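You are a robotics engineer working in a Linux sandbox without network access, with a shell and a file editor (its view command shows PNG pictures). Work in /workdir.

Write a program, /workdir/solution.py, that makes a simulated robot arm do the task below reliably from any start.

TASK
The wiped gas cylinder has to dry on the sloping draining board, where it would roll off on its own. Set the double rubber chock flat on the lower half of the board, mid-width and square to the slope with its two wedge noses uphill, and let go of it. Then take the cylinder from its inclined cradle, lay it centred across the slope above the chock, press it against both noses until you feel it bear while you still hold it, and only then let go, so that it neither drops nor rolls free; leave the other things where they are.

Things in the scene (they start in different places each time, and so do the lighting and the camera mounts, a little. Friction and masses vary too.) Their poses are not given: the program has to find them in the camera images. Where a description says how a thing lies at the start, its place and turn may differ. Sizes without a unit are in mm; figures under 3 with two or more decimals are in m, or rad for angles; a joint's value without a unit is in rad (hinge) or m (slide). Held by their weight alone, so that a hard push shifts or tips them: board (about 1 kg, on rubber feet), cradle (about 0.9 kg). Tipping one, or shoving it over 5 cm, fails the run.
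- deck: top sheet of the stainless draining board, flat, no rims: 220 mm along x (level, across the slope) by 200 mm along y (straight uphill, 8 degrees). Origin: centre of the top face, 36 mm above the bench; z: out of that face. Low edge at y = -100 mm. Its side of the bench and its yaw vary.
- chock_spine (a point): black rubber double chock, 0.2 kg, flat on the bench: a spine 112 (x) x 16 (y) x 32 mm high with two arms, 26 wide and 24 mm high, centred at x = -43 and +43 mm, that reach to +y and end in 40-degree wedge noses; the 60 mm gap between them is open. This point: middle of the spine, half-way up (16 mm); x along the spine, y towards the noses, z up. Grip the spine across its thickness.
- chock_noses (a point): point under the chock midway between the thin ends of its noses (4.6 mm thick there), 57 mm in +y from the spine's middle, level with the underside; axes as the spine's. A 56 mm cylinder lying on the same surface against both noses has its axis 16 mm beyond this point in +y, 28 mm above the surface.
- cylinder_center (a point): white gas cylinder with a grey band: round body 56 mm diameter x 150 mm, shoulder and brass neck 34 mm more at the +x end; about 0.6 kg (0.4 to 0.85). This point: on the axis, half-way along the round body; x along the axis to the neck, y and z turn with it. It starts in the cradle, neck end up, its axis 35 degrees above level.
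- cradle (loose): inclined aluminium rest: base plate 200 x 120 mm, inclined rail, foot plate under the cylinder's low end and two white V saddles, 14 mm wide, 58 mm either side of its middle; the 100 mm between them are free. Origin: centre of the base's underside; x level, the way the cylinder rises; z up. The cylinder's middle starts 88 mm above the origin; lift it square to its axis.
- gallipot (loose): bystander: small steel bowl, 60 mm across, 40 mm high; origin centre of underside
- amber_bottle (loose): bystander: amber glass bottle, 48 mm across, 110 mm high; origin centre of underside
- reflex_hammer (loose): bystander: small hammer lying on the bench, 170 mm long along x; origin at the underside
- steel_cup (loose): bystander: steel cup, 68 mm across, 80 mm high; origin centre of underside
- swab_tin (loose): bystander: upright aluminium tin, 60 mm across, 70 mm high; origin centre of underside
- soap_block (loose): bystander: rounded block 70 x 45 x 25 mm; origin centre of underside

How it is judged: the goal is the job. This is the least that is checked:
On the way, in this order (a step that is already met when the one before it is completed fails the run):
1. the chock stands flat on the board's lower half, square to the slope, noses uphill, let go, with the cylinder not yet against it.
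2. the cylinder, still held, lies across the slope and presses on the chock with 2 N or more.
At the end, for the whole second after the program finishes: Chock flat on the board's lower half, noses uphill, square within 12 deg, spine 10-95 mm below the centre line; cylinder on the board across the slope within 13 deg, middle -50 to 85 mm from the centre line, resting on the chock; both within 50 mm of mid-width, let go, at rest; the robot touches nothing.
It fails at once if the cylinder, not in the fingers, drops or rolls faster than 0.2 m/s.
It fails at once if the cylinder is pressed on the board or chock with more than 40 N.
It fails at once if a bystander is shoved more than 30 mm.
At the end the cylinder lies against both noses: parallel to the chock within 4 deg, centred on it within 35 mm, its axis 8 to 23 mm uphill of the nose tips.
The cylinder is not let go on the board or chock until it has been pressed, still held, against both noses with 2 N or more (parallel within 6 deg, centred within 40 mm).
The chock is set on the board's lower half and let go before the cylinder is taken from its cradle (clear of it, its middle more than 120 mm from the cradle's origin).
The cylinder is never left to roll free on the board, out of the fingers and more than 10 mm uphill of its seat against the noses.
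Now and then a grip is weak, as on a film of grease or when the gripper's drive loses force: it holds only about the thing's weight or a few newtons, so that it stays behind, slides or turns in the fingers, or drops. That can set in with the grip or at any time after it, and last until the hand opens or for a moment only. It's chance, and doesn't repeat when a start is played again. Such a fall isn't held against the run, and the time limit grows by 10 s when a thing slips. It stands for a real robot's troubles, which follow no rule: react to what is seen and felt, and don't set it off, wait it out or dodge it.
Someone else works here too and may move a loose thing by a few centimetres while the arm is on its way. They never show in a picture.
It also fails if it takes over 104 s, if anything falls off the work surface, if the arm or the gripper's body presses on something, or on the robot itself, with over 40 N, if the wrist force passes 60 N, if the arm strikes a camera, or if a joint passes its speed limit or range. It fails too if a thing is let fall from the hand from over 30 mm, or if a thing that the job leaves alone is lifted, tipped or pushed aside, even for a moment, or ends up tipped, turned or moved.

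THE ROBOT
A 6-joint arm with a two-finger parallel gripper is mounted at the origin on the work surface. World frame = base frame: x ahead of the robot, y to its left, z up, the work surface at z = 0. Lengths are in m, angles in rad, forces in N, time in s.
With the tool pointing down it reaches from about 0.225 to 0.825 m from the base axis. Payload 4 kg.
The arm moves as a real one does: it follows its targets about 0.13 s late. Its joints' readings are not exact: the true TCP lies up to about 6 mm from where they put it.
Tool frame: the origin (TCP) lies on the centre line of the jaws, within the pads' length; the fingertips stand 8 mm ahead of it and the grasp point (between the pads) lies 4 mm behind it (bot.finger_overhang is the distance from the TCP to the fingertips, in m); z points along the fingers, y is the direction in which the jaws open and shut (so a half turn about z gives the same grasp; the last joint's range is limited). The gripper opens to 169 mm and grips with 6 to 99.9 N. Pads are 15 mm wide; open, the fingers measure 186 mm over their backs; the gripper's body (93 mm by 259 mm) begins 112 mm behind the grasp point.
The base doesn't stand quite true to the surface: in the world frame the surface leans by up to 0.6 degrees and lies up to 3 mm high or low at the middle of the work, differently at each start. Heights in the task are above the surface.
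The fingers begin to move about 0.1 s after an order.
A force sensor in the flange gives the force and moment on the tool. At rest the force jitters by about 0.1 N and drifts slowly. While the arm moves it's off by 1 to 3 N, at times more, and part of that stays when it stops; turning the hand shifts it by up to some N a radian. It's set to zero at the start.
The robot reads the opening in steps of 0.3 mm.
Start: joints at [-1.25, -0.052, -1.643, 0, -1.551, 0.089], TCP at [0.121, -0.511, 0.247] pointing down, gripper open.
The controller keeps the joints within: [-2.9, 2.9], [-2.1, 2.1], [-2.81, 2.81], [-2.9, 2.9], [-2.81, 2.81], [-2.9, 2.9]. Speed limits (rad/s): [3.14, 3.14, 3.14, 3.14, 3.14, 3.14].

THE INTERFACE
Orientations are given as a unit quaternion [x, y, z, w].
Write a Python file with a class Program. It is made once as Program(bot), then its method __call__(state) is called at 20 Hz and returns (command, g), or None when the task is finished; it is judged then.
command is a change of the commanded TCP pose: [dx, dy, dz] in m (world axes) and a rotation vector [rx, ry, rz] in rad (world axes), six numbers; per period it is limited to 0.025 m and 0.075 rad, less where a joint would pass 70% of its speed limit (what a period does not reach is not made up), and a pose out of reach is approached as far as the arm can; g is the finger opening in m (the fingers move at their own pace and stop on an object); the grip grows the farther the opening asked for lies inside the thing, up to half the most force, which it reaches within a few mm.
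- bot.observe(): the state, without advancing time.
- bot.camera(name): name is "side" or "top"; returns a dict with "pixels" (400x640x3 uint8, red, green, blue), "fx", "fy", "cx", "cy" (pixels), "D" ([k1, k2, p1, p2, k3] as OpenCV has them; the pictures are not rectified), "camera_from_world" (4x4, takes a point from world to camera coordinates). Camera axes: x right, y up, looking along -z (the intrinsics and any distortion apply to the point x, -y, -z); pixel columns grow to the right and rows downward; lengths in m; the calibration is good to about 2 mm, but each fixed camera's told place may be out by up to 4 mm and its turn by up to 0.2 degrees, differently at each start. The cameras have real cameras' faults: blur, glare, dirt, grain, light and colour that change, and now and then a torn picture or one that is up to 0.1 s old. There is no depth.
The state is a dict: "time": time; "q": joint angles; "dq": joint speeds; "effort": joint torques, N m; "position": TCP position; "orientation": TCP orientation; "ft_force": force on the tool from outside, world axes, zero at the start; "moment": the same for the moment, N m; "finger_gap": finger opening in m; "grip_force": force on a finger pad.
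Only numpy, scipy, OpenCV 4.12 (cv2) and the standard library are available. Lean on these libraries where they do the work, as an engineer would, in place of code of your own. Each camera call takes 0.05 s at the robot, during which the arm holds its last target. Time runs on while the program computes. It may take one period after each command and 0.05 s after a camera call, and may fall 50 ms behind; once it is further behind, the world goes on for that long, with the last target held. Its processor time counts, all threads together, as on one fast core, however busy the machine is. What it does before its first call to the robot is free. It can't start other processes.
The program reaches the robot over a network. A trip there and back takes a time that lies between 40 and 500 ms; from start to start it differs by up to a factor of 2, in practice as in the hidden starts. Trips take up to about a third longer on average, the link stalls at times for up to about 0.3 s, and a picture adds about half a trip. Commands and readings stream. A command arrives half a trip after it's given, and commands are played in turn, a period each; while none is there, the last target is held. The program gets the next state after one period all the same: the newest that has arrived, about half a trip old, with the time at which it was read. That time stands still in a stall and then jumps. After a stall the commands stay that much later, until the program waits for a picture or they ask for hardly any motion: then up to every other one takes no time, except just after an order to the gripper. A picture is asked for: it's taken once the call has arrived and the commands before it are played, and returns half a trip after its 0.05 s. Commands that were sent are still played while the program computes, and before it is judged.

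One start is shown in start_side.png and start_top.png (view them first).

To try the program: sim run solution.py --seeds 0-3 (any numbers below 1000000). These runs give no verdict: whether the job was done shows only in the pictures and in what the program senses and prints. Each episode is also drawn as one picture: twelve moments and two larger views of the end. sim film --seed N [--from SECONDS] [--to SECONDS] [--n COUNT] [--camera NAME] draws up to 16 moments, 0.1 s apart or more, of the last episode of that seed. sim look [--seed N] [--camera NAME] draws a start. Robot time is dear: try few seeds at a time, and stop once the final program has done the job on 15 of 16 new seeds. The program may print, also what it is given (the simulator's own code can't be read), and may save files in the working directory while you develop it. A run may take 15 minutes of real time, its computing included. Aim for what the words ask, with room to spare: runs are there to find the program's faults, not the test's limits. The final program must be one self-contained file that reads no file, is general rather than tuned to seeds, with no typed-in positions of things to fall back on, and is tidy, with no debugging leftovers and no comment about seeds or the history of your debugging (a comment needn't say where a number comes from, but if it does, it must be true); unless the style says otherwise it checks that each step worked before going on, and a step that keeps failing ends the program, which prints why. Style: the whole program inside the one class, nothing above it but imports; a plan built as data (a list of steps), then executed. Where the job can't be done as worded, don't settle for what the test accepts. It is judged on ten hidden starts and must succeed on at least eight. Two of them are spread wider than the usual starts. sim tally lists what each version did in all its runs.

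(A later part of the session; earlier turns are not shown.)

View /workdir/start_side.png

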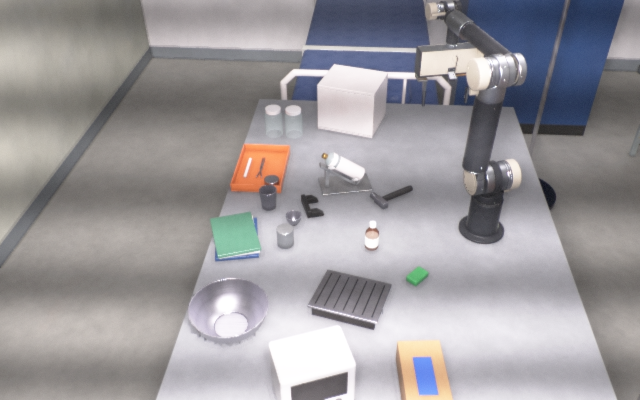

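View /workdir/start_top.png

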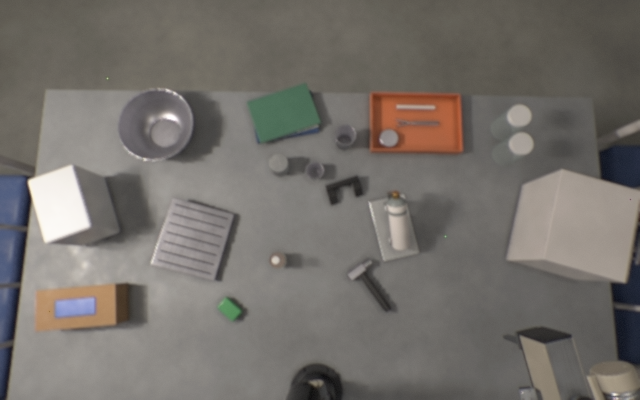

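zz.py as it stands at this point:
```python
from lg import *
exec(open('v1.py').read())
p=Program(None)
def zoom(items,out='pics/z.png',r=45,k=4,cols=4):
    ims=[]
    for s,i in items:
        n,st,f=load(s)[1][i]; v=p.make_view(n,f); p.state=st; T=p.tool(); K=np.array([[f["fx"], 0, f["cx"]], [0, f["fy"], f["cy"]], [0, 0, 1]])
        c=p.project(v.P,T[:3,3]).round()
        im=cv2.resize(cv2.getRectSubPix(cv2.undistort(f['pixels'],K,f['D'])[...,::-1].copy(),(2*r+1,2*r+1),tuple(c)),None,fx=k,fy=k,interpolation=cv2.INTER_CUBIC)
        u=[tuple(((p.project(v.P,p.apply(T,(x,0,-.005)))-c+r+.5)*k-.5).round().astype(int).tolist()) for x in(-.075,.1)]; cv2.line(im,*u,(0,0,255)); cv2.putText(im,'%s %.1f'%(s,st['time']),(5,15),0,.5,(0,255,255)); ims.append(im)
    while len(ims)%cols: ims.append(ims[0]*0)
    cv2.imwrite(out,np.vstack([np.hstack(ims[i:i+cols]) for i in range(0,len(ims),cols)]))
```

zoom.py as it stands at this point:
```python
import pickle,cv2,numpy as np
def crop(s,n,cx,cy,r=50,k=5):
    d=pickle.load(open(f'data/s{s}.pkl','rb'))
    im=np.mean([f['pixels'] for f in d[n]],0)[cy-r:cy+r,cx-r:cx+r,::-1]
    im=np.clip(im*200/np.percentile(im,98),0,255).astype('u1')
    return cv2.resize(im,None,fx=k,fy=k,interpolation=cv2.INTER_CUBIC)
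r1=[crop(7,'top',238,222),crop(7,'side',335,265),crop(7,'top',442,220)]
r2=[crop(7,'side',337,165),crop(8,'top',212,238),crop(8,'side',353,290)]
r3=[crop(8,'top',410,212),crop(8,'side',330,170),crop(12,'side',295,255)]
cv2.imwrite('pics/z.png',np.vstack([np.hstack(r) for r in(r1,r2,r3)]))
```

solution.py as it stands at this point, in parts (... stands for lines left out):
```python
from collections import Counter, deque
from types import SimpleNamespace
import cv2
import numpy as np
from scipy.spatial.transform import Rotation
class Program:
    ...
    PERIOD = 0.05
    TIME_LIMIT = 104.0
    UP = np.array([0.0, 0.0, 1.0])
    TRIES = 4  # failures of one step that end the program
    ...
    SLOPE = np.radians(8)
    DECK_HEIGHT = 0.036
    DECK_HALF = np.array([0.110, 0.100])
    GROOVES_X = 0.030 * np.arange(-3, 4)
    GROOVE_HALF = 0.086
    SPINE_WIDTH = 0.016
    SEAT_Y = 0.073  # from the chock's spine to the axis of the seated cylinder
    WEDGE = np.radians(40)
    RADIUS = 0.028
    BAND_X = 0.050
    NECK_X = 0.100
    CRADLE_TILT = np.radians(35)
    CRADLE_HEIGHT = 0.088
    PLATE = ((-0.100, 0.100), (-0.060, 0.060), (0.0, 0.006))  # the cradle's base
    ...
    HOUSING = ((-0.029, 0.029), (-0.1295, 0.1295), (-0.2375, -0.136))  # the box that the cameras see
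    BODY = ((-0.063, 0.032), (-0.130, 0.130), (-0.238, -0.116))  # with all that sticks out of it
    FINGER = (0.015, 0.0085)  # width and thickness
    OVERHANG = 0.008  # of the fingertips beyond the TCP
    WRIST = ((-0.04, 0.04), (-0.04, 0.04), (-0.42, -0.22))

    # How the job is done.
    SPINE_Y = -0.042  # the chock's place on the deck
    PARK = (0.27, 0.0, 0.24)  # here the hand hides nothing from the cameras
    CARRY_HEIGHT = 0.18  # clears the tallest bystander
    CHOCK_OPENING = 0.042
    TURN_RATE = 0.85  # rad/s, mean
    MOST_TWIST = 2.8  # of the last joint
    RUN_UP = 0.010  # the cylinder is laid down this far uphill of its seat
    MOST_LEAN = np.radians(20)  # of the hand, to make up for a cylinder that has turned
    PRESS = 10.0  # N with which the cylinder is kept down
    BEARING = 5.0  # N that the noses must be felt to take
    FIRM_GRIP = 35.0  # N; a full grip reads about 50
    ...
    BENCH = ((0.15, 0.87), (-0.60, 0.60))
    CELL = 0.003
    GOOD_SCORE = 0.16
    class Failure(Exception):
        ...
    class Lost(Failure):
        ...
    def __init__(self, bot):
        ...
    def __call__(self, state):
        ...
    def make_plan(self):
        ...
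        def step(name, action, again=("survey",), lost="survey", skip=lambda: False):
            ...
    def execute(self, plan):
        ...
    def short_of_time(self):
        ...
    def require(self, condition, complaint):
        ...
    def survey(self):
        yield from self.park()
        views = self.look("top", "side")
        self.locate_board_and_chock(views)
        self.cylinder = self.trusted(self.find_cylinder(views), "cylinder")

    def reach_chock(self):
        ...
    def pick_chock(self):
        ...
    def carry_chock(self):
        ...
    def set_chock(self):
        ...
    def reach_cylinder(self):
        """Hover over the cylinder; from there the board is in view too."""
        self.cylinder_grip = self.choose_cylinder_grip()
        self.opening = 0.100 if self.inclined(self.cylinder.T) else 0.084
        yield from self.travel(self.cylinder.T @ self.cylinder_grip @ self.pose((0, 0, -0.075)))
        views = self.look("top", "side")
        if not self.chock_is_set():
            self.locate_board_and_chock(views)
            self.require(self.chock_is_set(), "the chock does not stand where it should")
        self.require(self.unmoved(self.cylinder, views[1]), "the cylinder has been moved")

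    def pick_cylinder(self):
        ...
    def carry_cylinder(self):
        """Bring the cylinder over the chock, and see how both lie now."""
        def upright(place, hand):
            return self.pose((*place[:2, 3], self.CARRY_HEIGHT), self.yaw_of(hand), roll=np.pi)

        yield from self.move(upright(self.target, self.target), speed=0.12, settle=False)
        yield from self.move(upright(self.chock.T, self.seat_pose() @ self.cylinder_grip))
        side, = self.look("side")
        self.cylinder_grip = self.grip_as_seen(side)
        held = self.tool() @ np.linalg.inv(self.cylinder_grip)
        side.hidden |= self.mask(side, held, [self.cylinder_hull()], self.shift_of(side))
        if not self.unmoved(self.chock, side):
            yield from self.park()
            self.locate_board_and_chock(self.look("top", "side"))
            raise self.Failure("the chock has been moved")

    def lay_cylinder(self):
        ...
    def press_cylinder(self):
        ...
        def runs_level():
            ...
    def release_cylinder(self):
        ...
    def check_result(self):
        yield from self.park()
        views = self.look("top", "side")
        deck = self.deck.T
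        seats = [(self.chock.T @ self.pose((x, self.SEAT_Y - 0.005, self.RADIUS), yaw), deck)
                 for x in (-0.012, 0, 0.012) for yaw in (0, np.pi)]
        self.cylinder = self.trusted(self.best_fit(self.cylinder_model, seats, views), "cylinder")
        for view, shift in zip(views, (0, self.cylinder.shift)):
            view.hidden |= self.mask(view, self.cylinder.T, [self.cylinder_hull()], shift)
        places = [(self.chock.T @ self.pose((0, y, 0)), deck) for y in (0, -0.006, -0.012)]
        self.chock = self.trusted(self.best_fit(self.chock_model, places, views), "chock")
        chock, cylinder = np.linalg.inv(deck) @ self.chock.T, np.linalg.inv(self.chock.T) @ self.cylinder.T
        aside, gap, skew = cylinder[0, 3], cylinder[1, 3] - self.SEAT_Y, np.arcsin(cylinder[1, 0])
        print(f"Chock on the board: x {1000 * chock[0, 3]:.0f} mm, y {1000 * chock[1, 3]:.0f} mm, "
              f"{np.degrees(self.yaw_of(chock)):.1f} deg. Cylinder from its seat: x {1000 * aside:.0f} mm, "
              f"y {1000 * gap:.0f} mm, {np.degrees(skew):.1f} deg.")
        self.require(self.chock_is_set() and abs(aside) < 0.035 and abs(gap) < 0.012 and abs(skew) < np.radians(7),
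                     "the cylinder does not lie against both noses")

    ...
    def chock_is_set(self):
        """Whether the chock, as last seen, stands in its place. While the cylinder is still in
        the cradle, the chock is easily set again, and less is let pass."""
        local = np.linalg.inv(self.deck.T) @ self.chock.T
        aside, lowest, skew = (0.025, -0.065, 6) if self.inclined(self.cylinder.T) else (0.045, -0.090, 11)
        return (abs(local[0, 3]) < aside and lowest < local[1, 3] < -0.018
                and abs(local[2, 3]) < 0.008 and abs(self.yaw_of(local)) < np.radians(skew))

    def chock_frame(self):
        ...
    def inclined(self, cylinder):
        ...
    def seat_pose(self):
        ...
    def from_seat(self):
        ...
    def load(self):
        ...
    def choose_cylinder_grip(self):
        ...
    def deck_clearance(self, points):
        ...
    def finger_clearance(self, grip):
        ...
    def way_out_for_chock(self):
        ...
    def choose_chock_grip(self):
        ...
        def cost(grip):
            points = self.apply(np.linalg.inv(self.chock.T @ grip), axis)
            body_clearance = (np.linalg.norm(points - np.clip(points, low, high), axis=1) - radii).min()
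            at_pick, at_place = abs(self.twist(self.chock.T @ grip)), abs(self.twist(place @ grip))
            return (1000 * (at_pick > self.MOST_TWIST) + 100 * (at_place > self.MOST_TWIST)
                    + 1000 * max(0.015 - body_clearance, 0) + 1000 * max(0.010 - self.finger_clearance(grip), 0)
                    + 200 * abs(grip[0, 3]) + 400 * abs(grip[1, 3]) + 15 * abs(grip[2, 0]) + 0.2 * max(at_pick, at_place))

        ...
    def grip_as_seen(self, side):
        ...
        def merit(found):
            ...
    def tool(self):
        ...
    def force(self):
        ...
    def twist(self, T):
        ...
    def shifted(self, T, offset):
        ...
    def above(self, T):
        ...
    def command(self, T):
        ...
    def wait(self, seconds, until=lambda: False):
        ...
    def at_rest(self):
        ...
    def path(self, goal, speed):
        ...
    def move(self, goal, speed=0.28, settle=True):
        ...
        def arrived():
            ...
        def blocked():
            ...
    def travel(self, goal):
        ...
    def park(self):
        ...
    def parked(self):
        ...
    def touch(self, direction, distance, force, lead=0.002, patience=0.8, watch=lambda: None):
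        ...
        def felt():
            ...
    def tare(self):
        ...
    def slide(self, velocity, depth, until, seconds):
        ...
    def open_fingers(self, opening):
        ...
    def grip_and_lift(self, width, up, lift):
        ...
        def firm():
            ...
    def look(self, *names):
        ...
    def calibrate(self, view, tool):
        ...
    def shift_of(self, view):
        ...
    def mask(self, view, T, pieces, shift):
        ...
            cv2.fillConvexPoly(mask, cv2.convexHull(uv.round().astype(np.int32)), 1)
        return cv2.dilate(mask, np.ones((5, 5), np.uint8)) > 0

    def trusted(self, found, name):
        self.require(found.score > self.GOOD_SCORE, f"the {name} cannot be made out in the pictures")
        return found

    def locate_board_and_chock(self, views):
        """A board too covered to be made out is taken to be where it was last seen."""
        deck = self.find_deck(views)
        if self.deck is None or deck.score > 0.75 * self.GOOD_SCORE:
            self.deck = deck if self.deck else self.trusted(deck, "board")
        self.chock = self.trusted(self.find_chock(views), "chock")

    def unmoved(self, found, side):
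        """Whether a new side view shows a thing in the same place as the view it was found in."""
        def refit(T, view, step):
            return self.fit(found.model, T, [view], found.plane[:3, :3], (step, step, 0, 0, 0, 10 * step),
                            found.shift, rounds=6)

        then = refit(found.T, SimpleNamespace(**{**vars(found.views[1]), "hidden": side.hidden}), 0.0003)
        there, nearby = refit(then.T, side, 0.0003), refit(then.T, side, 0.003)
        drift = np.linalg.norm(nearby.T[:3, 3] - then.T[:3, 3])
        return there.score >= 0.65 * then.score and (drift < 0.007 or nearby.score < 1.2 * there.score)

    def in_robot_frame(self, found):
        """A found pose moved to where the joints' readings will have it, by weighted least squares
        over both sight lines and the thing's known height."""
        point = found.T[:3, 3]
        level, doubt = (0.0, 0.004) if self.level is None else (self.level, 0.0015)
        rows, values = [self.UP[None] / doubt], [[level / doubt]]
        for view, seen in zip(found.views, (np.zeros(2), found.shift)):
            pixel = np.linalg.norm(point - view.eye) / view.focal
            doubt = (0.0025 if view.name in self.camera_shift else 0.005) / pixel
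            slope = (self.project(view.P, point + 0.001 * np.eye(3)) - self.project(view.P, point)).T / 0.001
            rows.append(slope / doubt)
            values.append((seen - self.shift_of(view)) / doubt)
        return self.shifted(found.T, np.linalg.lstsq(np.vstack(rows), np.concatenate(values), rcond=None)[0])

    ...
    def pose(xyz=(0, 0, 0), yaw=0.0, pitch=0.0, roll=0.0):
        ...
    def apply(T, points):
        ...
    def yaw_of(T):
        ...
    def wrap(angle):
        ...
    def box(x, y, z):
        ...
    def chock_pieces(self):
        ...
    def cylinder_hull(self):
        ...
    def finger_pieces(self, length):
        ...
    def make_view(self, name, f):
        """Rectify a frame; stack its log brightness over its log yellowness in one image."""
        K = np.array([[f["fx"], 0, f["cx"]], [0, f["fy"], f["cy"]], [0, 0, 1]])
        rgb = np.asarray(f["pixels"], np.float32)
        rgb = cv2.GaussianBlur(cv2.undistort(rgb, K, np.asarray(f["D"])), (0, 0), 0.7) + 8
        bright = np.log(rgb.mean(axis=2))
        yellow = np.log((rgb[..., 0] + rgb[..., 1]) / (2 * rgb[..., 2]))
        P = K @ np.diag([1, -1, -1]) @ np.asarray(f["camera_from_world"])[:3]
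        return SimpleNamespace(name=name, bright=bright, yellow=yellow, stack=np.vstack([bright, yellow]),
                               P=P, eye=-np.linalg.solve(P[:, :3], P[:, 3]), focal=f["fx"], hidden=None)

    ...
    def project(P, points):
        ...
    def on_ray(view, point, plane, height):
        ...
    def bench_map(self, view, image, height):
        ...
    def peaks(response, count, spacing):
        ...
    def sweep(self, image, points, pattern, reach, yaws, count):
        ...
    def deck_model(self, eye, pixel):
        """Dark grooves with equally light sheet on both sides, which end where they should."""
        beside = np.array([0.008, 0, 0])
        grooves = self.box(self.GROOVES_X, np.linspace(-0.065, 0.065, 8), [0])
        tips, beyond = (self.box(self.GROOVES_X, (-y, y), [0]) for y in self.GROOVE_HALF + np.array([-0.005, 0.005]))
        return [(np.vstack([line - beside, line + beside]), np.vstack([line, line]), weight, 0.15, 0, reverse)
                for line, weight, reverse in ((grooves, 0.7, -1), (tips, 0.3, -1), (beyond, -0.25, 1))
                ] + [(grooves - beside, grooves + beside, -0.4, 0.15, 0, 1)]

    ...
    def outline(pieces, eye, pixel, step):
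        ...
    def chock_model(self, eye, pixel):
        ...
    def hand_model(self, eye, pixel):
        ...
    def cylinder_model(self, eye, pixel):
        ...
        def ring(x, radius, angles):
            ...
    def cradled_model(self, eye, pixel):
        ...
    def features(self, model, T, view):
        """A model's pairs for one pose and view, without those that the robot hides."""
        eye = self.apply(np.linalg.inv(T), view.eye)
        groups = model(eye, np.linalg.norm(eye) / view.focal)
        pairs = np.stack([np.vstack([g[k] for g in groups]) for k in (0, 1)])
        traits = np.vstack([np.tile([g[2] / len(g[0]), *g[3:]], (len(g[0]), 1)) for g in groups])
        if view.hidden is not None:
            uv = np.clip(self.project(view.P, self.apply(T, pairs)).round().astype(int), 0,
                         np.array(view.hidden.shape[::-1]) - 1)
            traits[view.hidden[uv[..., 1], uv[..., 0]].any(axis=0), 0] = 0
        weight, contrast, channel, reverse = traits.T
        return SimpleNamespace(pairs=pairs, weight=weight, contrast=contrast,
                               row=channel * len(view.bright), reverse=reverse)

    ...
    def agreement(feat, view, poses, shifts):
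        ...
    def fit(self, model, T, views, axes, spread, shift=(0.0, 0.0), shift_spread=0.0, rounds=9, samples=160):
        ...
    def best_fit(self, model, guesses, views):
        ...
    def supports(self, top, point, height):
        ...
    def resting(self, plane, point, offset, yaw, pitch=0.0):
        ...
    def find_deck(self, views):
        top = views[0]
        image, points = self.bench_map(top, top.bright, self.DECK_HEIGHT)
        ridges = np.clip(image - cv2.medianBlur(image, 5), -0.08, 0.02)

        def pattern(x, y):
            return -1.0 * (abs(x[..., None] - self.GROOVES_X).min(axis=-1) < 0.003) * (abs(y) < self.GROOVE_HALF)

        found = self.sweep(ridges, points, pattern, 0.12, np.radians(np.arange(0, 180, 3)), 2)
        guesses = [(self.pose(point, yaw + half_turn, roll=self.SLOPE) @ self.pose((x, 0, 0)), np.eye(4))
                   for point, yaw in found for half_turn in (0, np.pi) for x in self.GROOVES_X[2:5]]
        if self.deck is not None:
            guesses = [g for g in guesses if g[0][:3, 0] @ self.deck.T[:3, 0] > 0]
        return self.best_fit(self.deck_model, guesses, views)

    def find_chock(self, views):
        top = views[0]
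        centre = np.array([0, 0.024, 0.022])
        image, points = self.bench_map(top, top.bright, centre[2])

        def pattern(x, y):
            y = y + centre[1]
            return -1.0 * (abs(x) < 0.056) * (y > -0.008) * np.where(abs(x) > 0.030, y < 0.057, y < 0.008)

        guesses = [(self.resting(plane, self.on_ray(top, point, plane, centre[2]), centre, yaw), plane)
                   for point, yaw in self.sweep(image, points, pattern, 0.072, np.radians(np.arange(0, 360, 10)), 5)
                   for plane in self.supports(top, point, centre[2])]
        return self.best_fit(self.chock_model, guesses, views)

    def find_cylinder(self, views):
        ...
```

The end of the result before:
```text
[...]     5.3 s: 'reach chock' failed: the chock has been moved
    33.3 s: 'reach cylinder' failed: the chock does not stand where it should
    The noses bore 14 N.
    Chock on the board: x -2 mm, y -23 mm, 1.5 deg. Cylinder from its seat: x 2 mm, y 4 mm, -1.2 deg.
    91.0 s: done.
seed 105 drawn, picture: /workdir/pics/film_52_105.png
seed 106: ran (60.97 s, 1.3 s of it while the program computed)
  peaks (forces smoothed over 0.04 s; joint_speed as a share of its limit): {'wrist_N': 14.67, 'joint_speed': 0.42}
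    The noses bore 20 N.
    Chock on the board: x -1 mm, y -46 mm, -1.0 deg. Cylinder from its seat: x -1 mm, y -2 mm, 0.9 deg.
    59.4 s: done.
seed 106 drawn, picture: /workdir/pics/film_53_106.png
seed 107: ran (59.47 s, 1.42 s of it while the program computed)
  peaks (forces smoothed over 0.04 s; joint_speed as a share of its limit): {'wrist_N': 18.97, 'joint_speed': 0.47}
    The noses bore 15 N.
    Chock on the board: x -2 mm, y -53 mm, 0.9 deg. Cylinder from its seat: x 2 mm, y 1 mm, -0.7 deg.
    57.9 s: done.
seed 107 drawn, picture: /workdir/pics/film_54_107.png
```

```bash
cd /workdir; sed -i "s/v1.py/solution.py/" zz.py; cat > rp.py <<'E'
from zz import *
import sys
def replay(s):
    pics=load(s)[1]; p.deck=None; ims=[]
    for i in range(len(pics)-1):
        if pics[i][0]!='top': continue
        V=[p.make_view(n,f) for n,_,f in pics[i:i+2]]; p.deck=D=p.find_deck(V); C=p.find_chock(V)
        print(s,'%.1f'%pics[i][1]['time'],*['| %s %4.1f %s %s'%((f.T[:3,3]*1000).round().astype(int),np.degrees(p.yaw_of(f.T)),f.scores.round(2),f.shift.round(1)) for f in(D,C)])
        for v,sh in zip(V,(0,D.shift)):
            r=45;k=4;c=p.project(v.P,D.T[:3,3]).round(); im=cv2.getRectSubPix(np.exp(v.bright),(91,91),tuple(c)); im=cv2.cvtColor(cv2.resize((im*250/im.max()).astype('u1'),None,fx=k,fy=k,interpolation=cv2.INTER_CUBIC),8)
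            for u in p.project(v.P,p.apply(D.T,np.r_[p.box(p.GROOVES_X,(-.086,.086),[0]),p.box((-.11,.11),(-.1,.1),[0])]))+sh: cv2.circle(im,tuple(((u-c+r+.5)*k-.5).round().astype(int).tolist()),2,(0,0,255),-1)
            ims.append(im)
    return ims
ims=sum((replay(int(s)) for s in sys.argv[1:]),[])
while len(ims)%4: ims.append(ims[0]*0)
cv2.imwrite('pics/z.png',np.vstack([np.hstack(ims[i:i+4]) for i in range(0,len(ims),4)]))
E
python3 rp.py 105 103
```

View /workdir/pics/z.png

```text
105 0.3 | [499 261  36]  0.1 [0.4  0.36] [ 3.4 -2.4] | [ 517 -103    0] 21.3 [0.37 0.44] [ 2.5 -1.4]
105 8.2 | [499 260  36]  0.1 [0.4  0.35] [ 3.5 -2.5] | [540 -84   0] 22.2 [0.38 0.44] [ 2.6 -1.4]
105 32.9 | [499 260  36]  0.0 [0.19 0.18] [ 3.5 -2.4] | [498 214  29] -0.3 [0.37 0.23] [ 2.1 -1.7]
105 36.6 | [499 284  36]  0.1 [0.11 0.15] [3.3 0.9] | [498 214  26]  0.0 [0.37 0.23] [ 2.1 -2.5]
105 59.1 | [499 261  36]  0.2 [0.21 0.18] [ 3.5 -2.5] | [497 243  33] -0.6 [0.38 0.17] [ 3.5 -1.9]
105 90.7 | [499 260  36]  0.3 [0.1  0.08] [ 3.4 -2.2] | [497 235  33]  0.2 [0.23 0.15] [ 2.2 -5.5]
103 0.2 | [ 500 -378   36] 10.5 [0.37 0.32] [0.2 0.4] | [549 126   0] -116.7 [0.33 0.38] [1.3 0.5]
103 9.9 | [ 500 -378   36] 10.6 [0.37 0.32] [0.2 0.5] | [549 108   0] -117.8 [0.33 0.39] [0.4 1.4]
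103 36.9 | [ 500 -378   36] 10.7 [0.21 0.05] [0.2 0.2] | [ 506 -412   31] 11.3 [0.31 0.33] [0.2 1.1]
103 67.6 | [ 500 -377   36] 10.4 [ 0.13 -0.07] [0.3 0.5] | [ 340 -228    0] -168.4 [0.17 0.24] [2.2 0.9]
```

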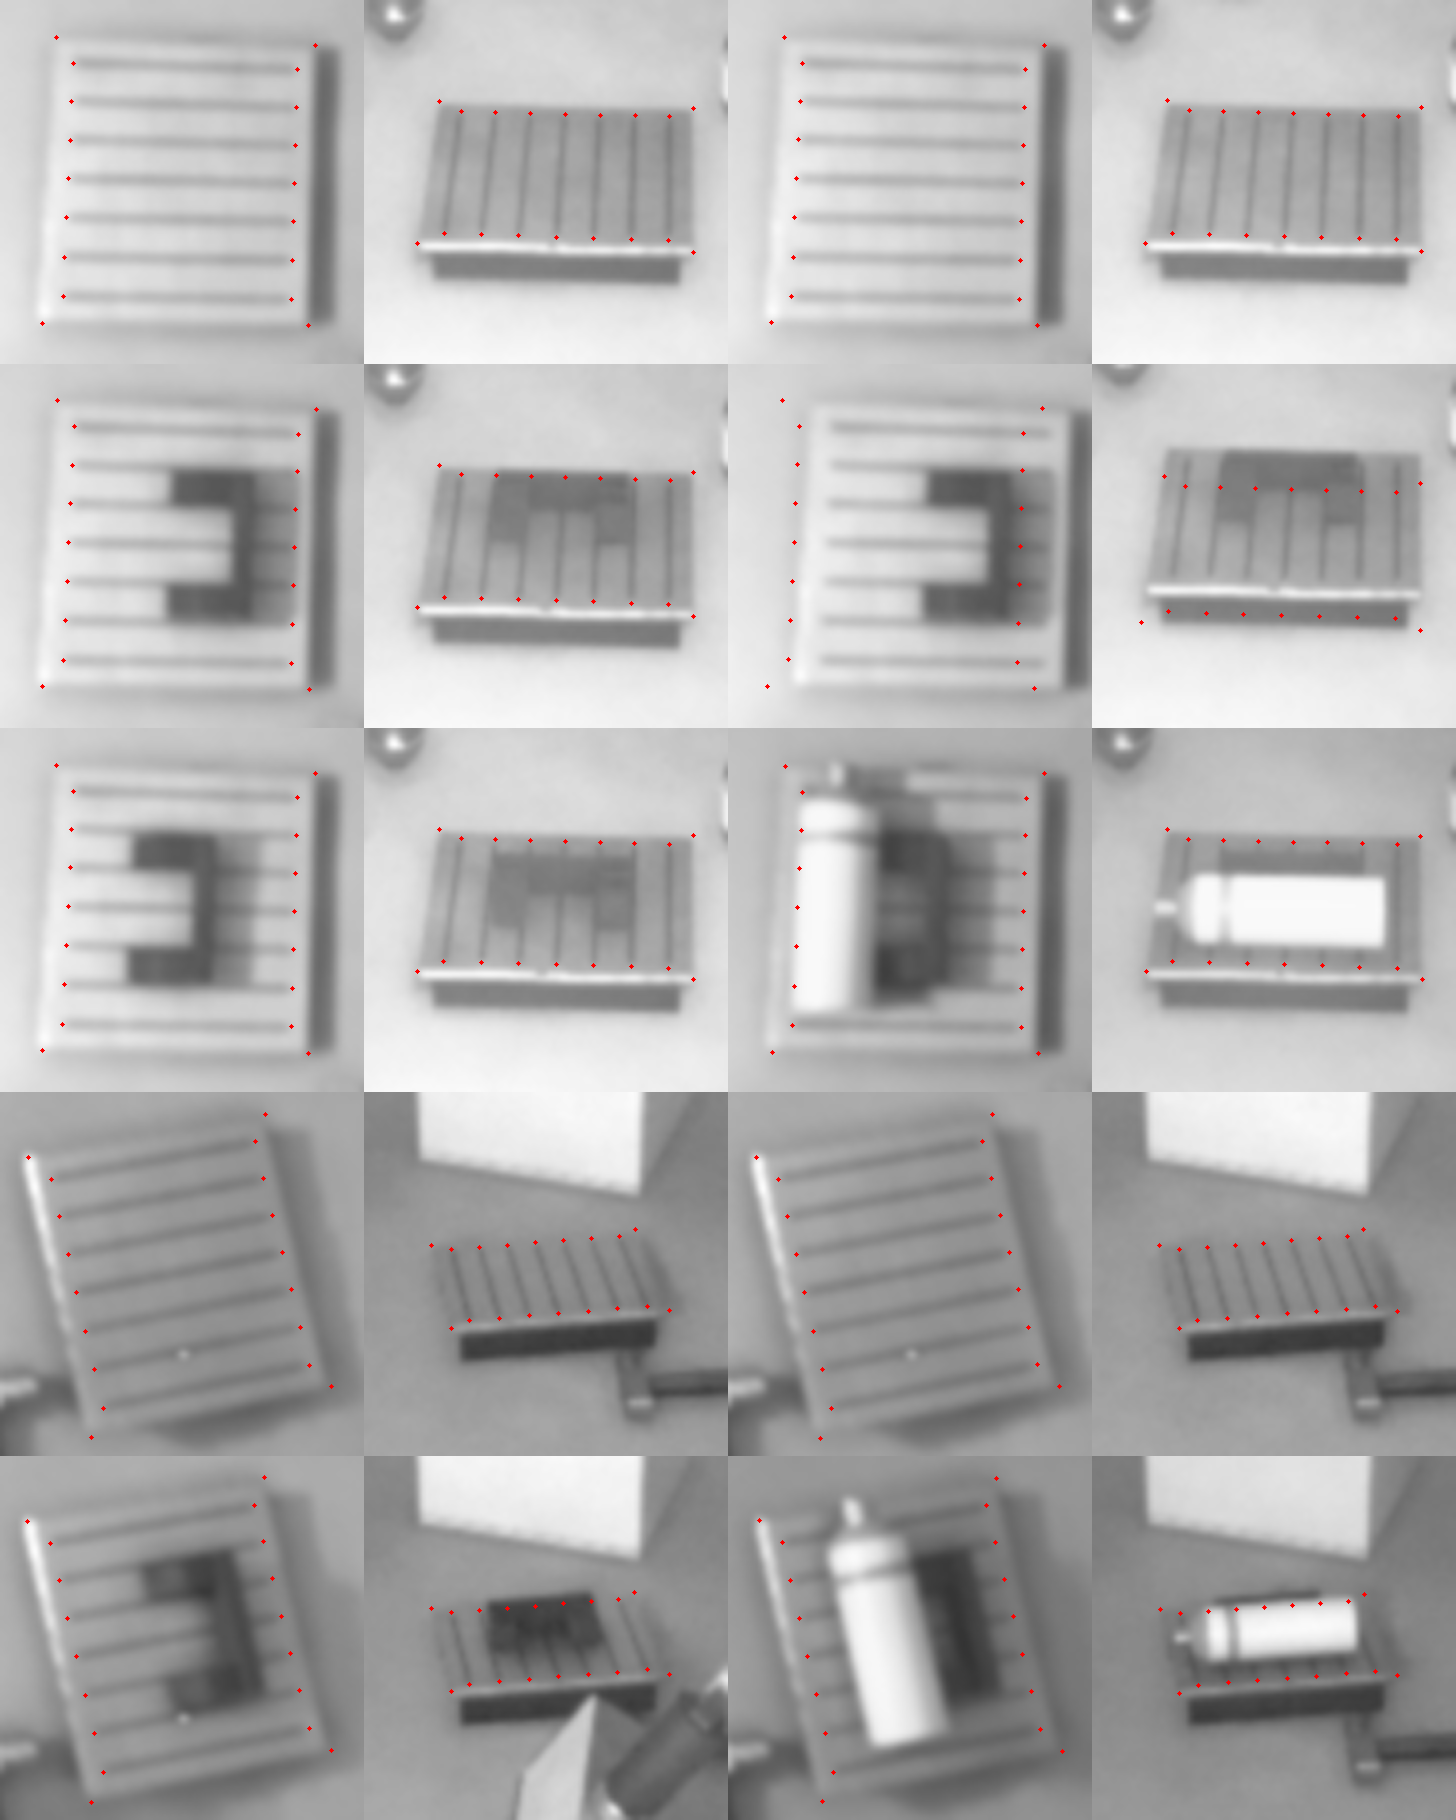

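```bash
cd /workdir; python3 - <<'E'
s=open('solution.py').read()
def rep(a,b,new):
    global s
    i=s.index(a); j=s.index(b,i); s=s[:i]+new+s[j:]
def sub(a,b,n=1):
    global s
    assert s.count(a)==n,(a,s.count(a))
    s=s.replace(a,b)
sub(" + 15 * abs(grip[2, 0]) + 0.2 * max(at_pick, at_place))"," + 15 * abs(grip[2, 0])\n                    + 0.2 * max(at_pick, at_place))")
sub('''        self.locate_board_and_chock(views)
        self.cylinder = self.trusted(self.find_cylinder(views), "cylinder")
''','''        if self.deck is None:
            self.deck = self.trusted(self.find_deck(views), "board")
        self.cylinder = self.trusted(self.find_cylinder(views), "cylinder")
        self.locate_chock_and_board(self.without(views, self.cylinder, [self.cylinder_hull()]))
''')
rep("    def locate_board_and_chock","    def unmoved",'''    def without(self, views, found, pieces):
        """The views with a found thing blanked out, so that it does not mislead other fits."""
        return [self.hiding(view, self.mask(view, found.T, pieces, shift))
                for view, shift in zip(views, (0, found.shift))]

    @staticmethod
    def hiding(view, mask):
        return SimpleNamespace(**{**vars(view), "hidden": view.hidden | mask})

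    def locate_chock_and_board(self, views):
        """A partly covered board counts as moved only if a new place fits clearly better."""
        chock = self.find_chock(views)
        bare = self.without(views, chock, self.chock_pieces())
        deck, before = self.find_deck(bare), self.refit(self.deck, self.deck.T, bare, 0.0003)
        if deck.score > max(before.score + 0.05, self.GOOD_SCORE):
            self.deck = deck
            chock = self.find_chock(views)
        self.chock = self.trusted(chock, "chock")

    def refit(self, found, T, views, step):
        return self.fit(found.model, T, views, found.plane[:3, :3], (step, step, 0, 0, 0, 10 * step),
                        found.shift, rounds=6)

''')
s=s.replace("locate_board_and_chock","locate_chock_and_board")
rep("        def refit(T, view, step)","    def in_robot_frame",'''        earlier = found.views[1]
        then = self.refit(found, found.T, [self.hiding(earlier, side.hidden)], 0.0003)
        there, nearby = (self.refit(found, then.T, [self.hiding(side, earlier.hidden)], step)
                         for step in (0.0003, 0.003))
        drift = np.linalg.norm(nearby.T[:3, 3] - then.T[:3, 3])
        return there.score > 0.65 * then.score - 0.02 and (drift < 0.007 or nearby.score < 1.2 * there.score + 0.02)

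''')
sub('''        for view, shift in zip(views, (0, self.cylinder.shift)):
            view.hidden |= self.mask(view, self.cylinder.T, [self.cylinder_hull()], shift)
''','''        views = self.without(views, self.cylinder, [self.cylinder_hull()])
''')
sub('''        side.hidden |= self.mask(side, held, [self.cylinder_hull()], self.shift_of(side))
''','''        side = self.hiding(side, self.mask(side, held, [self.cylinder_hull()], self.shift_of(side)))
''')
sub('''        return self.best_fit(self.chock_model, guesses, views)''','''        if self.chock is not None:
            guesses.append((self.chock.T, self.chock.plane))
        return self.best_fit(self.chock_model, guesses, views)''')
sub('''            guesses = [g for g in guesses if g[0][:3, 0] @ self.deck.T[:3, 0] > 0]''','''            guesses = [g for g in guesses if g[0][:3, 0] @ self.deck.T[:3, 0] > 0] + [(self.deck.T, np.eye(4))]''')
sub('''                ] + [(grooves - beside, grooves + beside, -0.4, 0.15, 0, 1)]''','''                ] + [(grooves - beside, grooves + beside, -0.4, 0.15, 0, 1), (*edge, 0.3, 0.2, 0, 1)]''')
sub('''        return [(np.vstack([line - beside''','''        edge = self.outline([self.box(*np.outer(self.DECK_HALF, (-1, 1)), [0])], eye, pixel, 5)
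        return [(np.vstack([line - beside''')
sub('"""Dark grooves with equally light sheet on both sides, which end where they should."""','"""The sheet\'s edge, and dark grooves that are equally lit on both sides and end where they should."""')
sub("SPINE_Y = -0.042","SPINE_Y = -0.045"); sub("(0.025, -0.065, 6)","(0.025, -0.068, 6)")
sub('''focal=f["fx"], hidden=None)''','''focal=f["fx"],
                               hidden=np.zeros(bright.shape, bool))''')
sub("        if view.hidden is not None:\n            uv = np.clip(self.project(view.P, self.apply(T, pairs)).round().astype(int), 0,\n                         np.array(view.hidden.shape[::-1]) - 1)\n            traits[","        uv = self.project(view.P, self.apply(T, pairs)).round().astype(int)\n        uv = np.clip(uv, 0, np.array(view.hidden.shape[::-1]) - 1)\n        traits[")
sub("without those that the robot hides","with no weight on hidden ones")
open('solution.py','w').write(s)
E
awk 'length>120' solution.py
cat > rp2.py <<'E'
from zz import *
import glob,time
f=lambda F:'| %s %5.1f %.2f %s'%((F.T[:3,3]*1000).round().astype(int),np.degrees(p.yaw_of(F.T)),F.score,F.shift.round(1))
for s in range(100,108):
    pics=load(s)[1]; p.__init__(None)
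    for i in range(len(pics)-1):
        if pics[i][0]!='top': continue
        fr={n:x for n,_,x in pics[i:i+2]}; st=pics[i+1][1]; p.state=st; p.target=p.tool(); p.bot=SimpleNamespace(camera=fr.get,observe=lambda:st); t=time.time()
        try:
            if p.parked(): list(p.survey())
            else: p.locate_chock_and_board(p.look('top','side'))
        except p.Failure as e: print(e)
        print(s,'%4.1f'%st['time'],f(p.deck),f(p.chock),f(p.cylinder),'%.1fs'%(time.time()-t))
for s in range(20):
    d=pickle.load(open(f'data/s{s}.pkl','rb')); V=[p.make_view(n,d[n][0]) for n in('top','side')]; o=[]
    p.deck=None; D=p.find_deck(V)
    p.deck=SimpleNamespace(T=p.pose(yaw=np.pi)); print(s,f(D),p.find_deck(V).score.round(2))
E
OMP_NUM_THREADS=1 python3 rp2.py
```

```text
100  0.5 | [609 299  36] -13.1 0.41 [-1.3  2. ] | [450  91   0] -14.4 0.38 [-0.5  1.7] | [ 598 -190   88]  28.5 0.47 [-0.9  0.6] 1.0s
100 24.3 | [609 299  36] -13.1 0.41 [-1.3  2. ] | [600 250  29] -12.9 0.36 [-1.2  2.4] | [ 598 -190   88]  28.5 0.47 [-0.9  0.6] 0.5s
100 53.5 | [609 299  36] -13.1 0.41 [-1.3  2. ] | [599 246  28] -12.4 0.34 [-0.7  2.4] | [617 314  67] -12.7 0.60 [-1.1  1.2] 0.6s
101  0.8 | [ 568 -228   36]   2.6 0.38 [-0.5 -1.7] | [449 -87   0] -20.6 0.39 [-0.2  0. ] | [531 175  88] -30.2 0.44 [-0.2 -0.5] 1.1s
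101 26.7 | [ 568 -228   36]   2.6 0.38 [-0.5 -1.7] | [ 568 -275   29]   0.8 0.30 [-1.5 -0.6] | [531 175  88] -30.2 0.44 [-0.2 -0.5] 0.5s
101 59.6 | [ 568 -228   36]   2.6 0.38 [-0.5 -1.7] | [ 569 -280   29]   2.4 0.31 [-0.1 -0. ] | [ 566 -212   66]   2.2 0.59 [-0.2 -1.3] 0.6s
102  0.8 | [464 225  36]  -5.9 0.42 [ 0.5 -1.9] | [551 -21   0] -143.7 0.42 [ 0.7 -1.2] | [ 614 -238   88]  -4.0 0.46 [ 0.8 -1.4] 1.0s
102 11.2 | [464 225  36]  -5.9 0.42 [ 0.5 -1.9] | [526 -13   0] -143.7 0.42 [ 0.5 -1.2] | [ 614 -239   88]  -4.1 0.46 [ 0.8 -1.4] 0.6s
102 40.1 | [464 225  36]  -5.9 0.42 [ 0.5 -1.9] | [459 177  29]  -5.8 0.31 [-0.4 -1.6] | [ 614 -239   88]  -4.1 0.46 [ 0.8 -1.4] 0.4s
102 72.5 | [464 225  36]  -5.9 0.42 [ 0.5 -1.9] | [459 172  29]  -4.7 0.28 [ 0.  -1.4] | [469 241  67]  -4.5 0.55 [ 0.4 -2.8] 0.5s
103  0.5 | [ 500 -376   36]  10.4 0.35 [0.2 0.5] | [549 126   0] -116.8 0.35 [0.8 0.9] | [596 296  88]  -2.2 0.44 [ 1.3 -0.1] 0.9s
103 10.2 | [ 500 -376   36]  10.4 0.35 [0.2 0.5] | [549 108   0] -117.4 0.36 [1.  0.9] | [596 296  88]  -2.4 0.44 [ 1.4 -0. ] 0.6s
103 37.2 | [ 500 -376   36]  10.4 0.35 [0.2 0.5] | [ 506 -412   31]  11.4 0.32 [0.2 1. ] | [596 296  88]  -2.4 0.44 [ 1.4 -0. ] 0.5s
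103 67.9 | [ 500 -376   36]  10.4 0.35 [0.2 0.5] | [ 508 -414   30]  10.7 0.34 [-0.1  0.1] | [ 494 -349   68]  10.2 0.59 [0.2 0.4] 0.6s
104  0.5 | [611 286  36] -10.8 0.38 [-0.2 -0.4] | [543 -47   0] 128.8 0.45 [-0.2 -0.2] | [ 543 -297   88] -11.9 0.41 [ 0.2 -1. ] 0.9s
104 27.7 | [611 286  36] -10.8 0.38 [-0.2 -0.4] | [599 238  29] -11.2 0.35 [0.2 0.1] | [ 543 -297   88] -11.9 0.41 [ 0.2 -1. ] 0.4s
104 57.3 | [611 286  36] -10.8 0.38 [-0.2 -0.4] | [599 234  29]  -8.9 0.34 [-0.2  0.3] | [614 304  67]  -9.8 0.55 [ 0.  -1.1] 0.5s
105  0.6 | [499 261  36]   0.1 0.39 [ 3.5 -2. ] | [ 517 -103    0]  21.7 0.41 [ 2.5 -1.4] | [ 579 -280   88]  17.0 0.44 [ 2.4 -1.7] 0.9s
105  8.6 | [499 261  36]   0.1 0.39 [ 3.5 -2. ] | [540 -84   0]  22.0 0.41 [ 2.6 -1.4] | [ 579 -280   88]  17.0 0.44 [ 2.5 -1.8] 0.6s
105 33.3 | [499 261  36]   0.1 0.39 [ 3.5 -2. ] | [498 213  29]  -0.0 0.30 [ 2.1 -1.8] | [ 579 -280   88]  17.0 0.44 [ 2.5 -1.8] 0.4s
105 37.0 | [499 261  36]   0.1 0.39 [ 3.5 -2. ] | [498 213  29]   0.2 0.30 [ 2.1 -1.7] | [ 579 -280   88]  17.0 0.44 [ 2.5 -1.8] 0.7s
105 59.5 | [499 261  36]   0.1 0.39 [ 3.5 -2. ] | [497 243  33]  -0.5 0.27 [ 3.6 -1.9] | [ 579 -280   88]  17.0 0.44 [ 2.5 -1.8] 0.5s
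105 91.0 | [499 261  36]   0.1 0.39 [ 3.5 -2. ] | [497 237  33]   1.3 0.21 [ 1.8 -1.5] | [497 310  71]   0.5 0.48 [ 3.7 -2.9] 0.6s
106  0.6 | [ 542 -282   36]  -1.2 0.41 [-1.4 -0.6] | [ 585 -111    0]  76.5 0.42 [-1.6 -0. ] | [556 240  88]   2.9 0.39 [-0.3 -1.5] 1.0s
106 27.6 | [ 542 -282   36]  -1.2 0.41 [-1.4 -0.6] | [ 540 -327   30]  -3.3 0.41 [-1.5 -0. ] | [556 240  88]   2.9 0.39 [-0.3 -1.5] 0.5s
106 59.4 | [ 542 -282   36]  -1.2 0.41 [-1.4 -0.6] | [ 540 -327   30]  -2.2 0.42 [ 0.2 -0. ] | [ 542 -261   67]  -1.6 0.56 [-1.3 -0.9] 0.6s
107  0.6 | [568 258  36]   6.7 0.45 [-0.1  2.3] | [491 -56   0] -98.5 0.44 [-0.4  1.4] | [ 505 -269   88]  17.8 0.48 [-0.2  0.9] 1.0s
107 26.2 | [568 258  36]   6.7 0.45 [-0.1  2.3] | [571 211  29]   6.8 0.37 [0.5 2.2] | [ 505 -269   88]  17.8 0.48 [-0.2  0.9] 0.5s
107 57.9 | [568 258  36]   6.7 0.45 [-0.1  2.3] | [572 207  29]   7.4 0.41 [0.5 2.1] | [565 276  67]   6.8 0.60 [-0.1  1.5] 0.6s
0 | [ 449 -346   36]  12.6 0.32 [ 0.3 -0.6] 0.2
1 | [514 299  36] -14.0 0.41 [ 2.6 -0. ] 0.25
2 | [486 173  36] -11.9 0.42 [-1.7  1.4] 0.3
3 | [ 614 -302   36]   2.4 0.35 [ 0.3 -0.3] 0.27
4 | [528 391  36] -12.0 0.41 [-0.5  0.4] 0.29
5 | [ 533 -348   36]  -6.3 0.38 [-1.2  1.3] 0.28
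6 | [507 352  36]  -3.7 0.46 [-1.  -0.4] 0.35
7 | [ 527 -355   36]  -7.8 0.35 [-1.3  0.4] 0.25
8 | [456 336  36]   8.2 0.43 [ 1.5 -0.9] 0.31
9 | [ 506 -189   36]   7.8 0.39 [-0.1  2.8] 0.27
10 | [616 231  36] -10.1 0.35 [0.5 2.4] 0.26
11 | [582 240  36] -13.6 0.34 [-2.5  0.4] 0.22
12 | [ 606 -285   36]  -8.9 0.41 [-1.9 -0.5] 0.29
13 | [ 597 -239   36]  -6.9 0.40 [1.4 0.5] 0.28
14 | [ 588 -285   36]  10.5 0.37 [-1.3 -0.7] 0.25
15 | [489 350  36] -12.9 0.49 [1.  0.2] 0.31
16 | [ 545 -416   36]  -4.5 0.39 [-2.5 -1.1] 0.28
17 | [548 294  36]  -3.7 0.38 [-1.5 -2.7] 0.3
18 | [ 536 -168   36] -12.1 0.39 [0.2 0.8] 0.28
19 | [ 568 -259   36] -12.8 0.37 [-1.4 -0.8] 0.24
```

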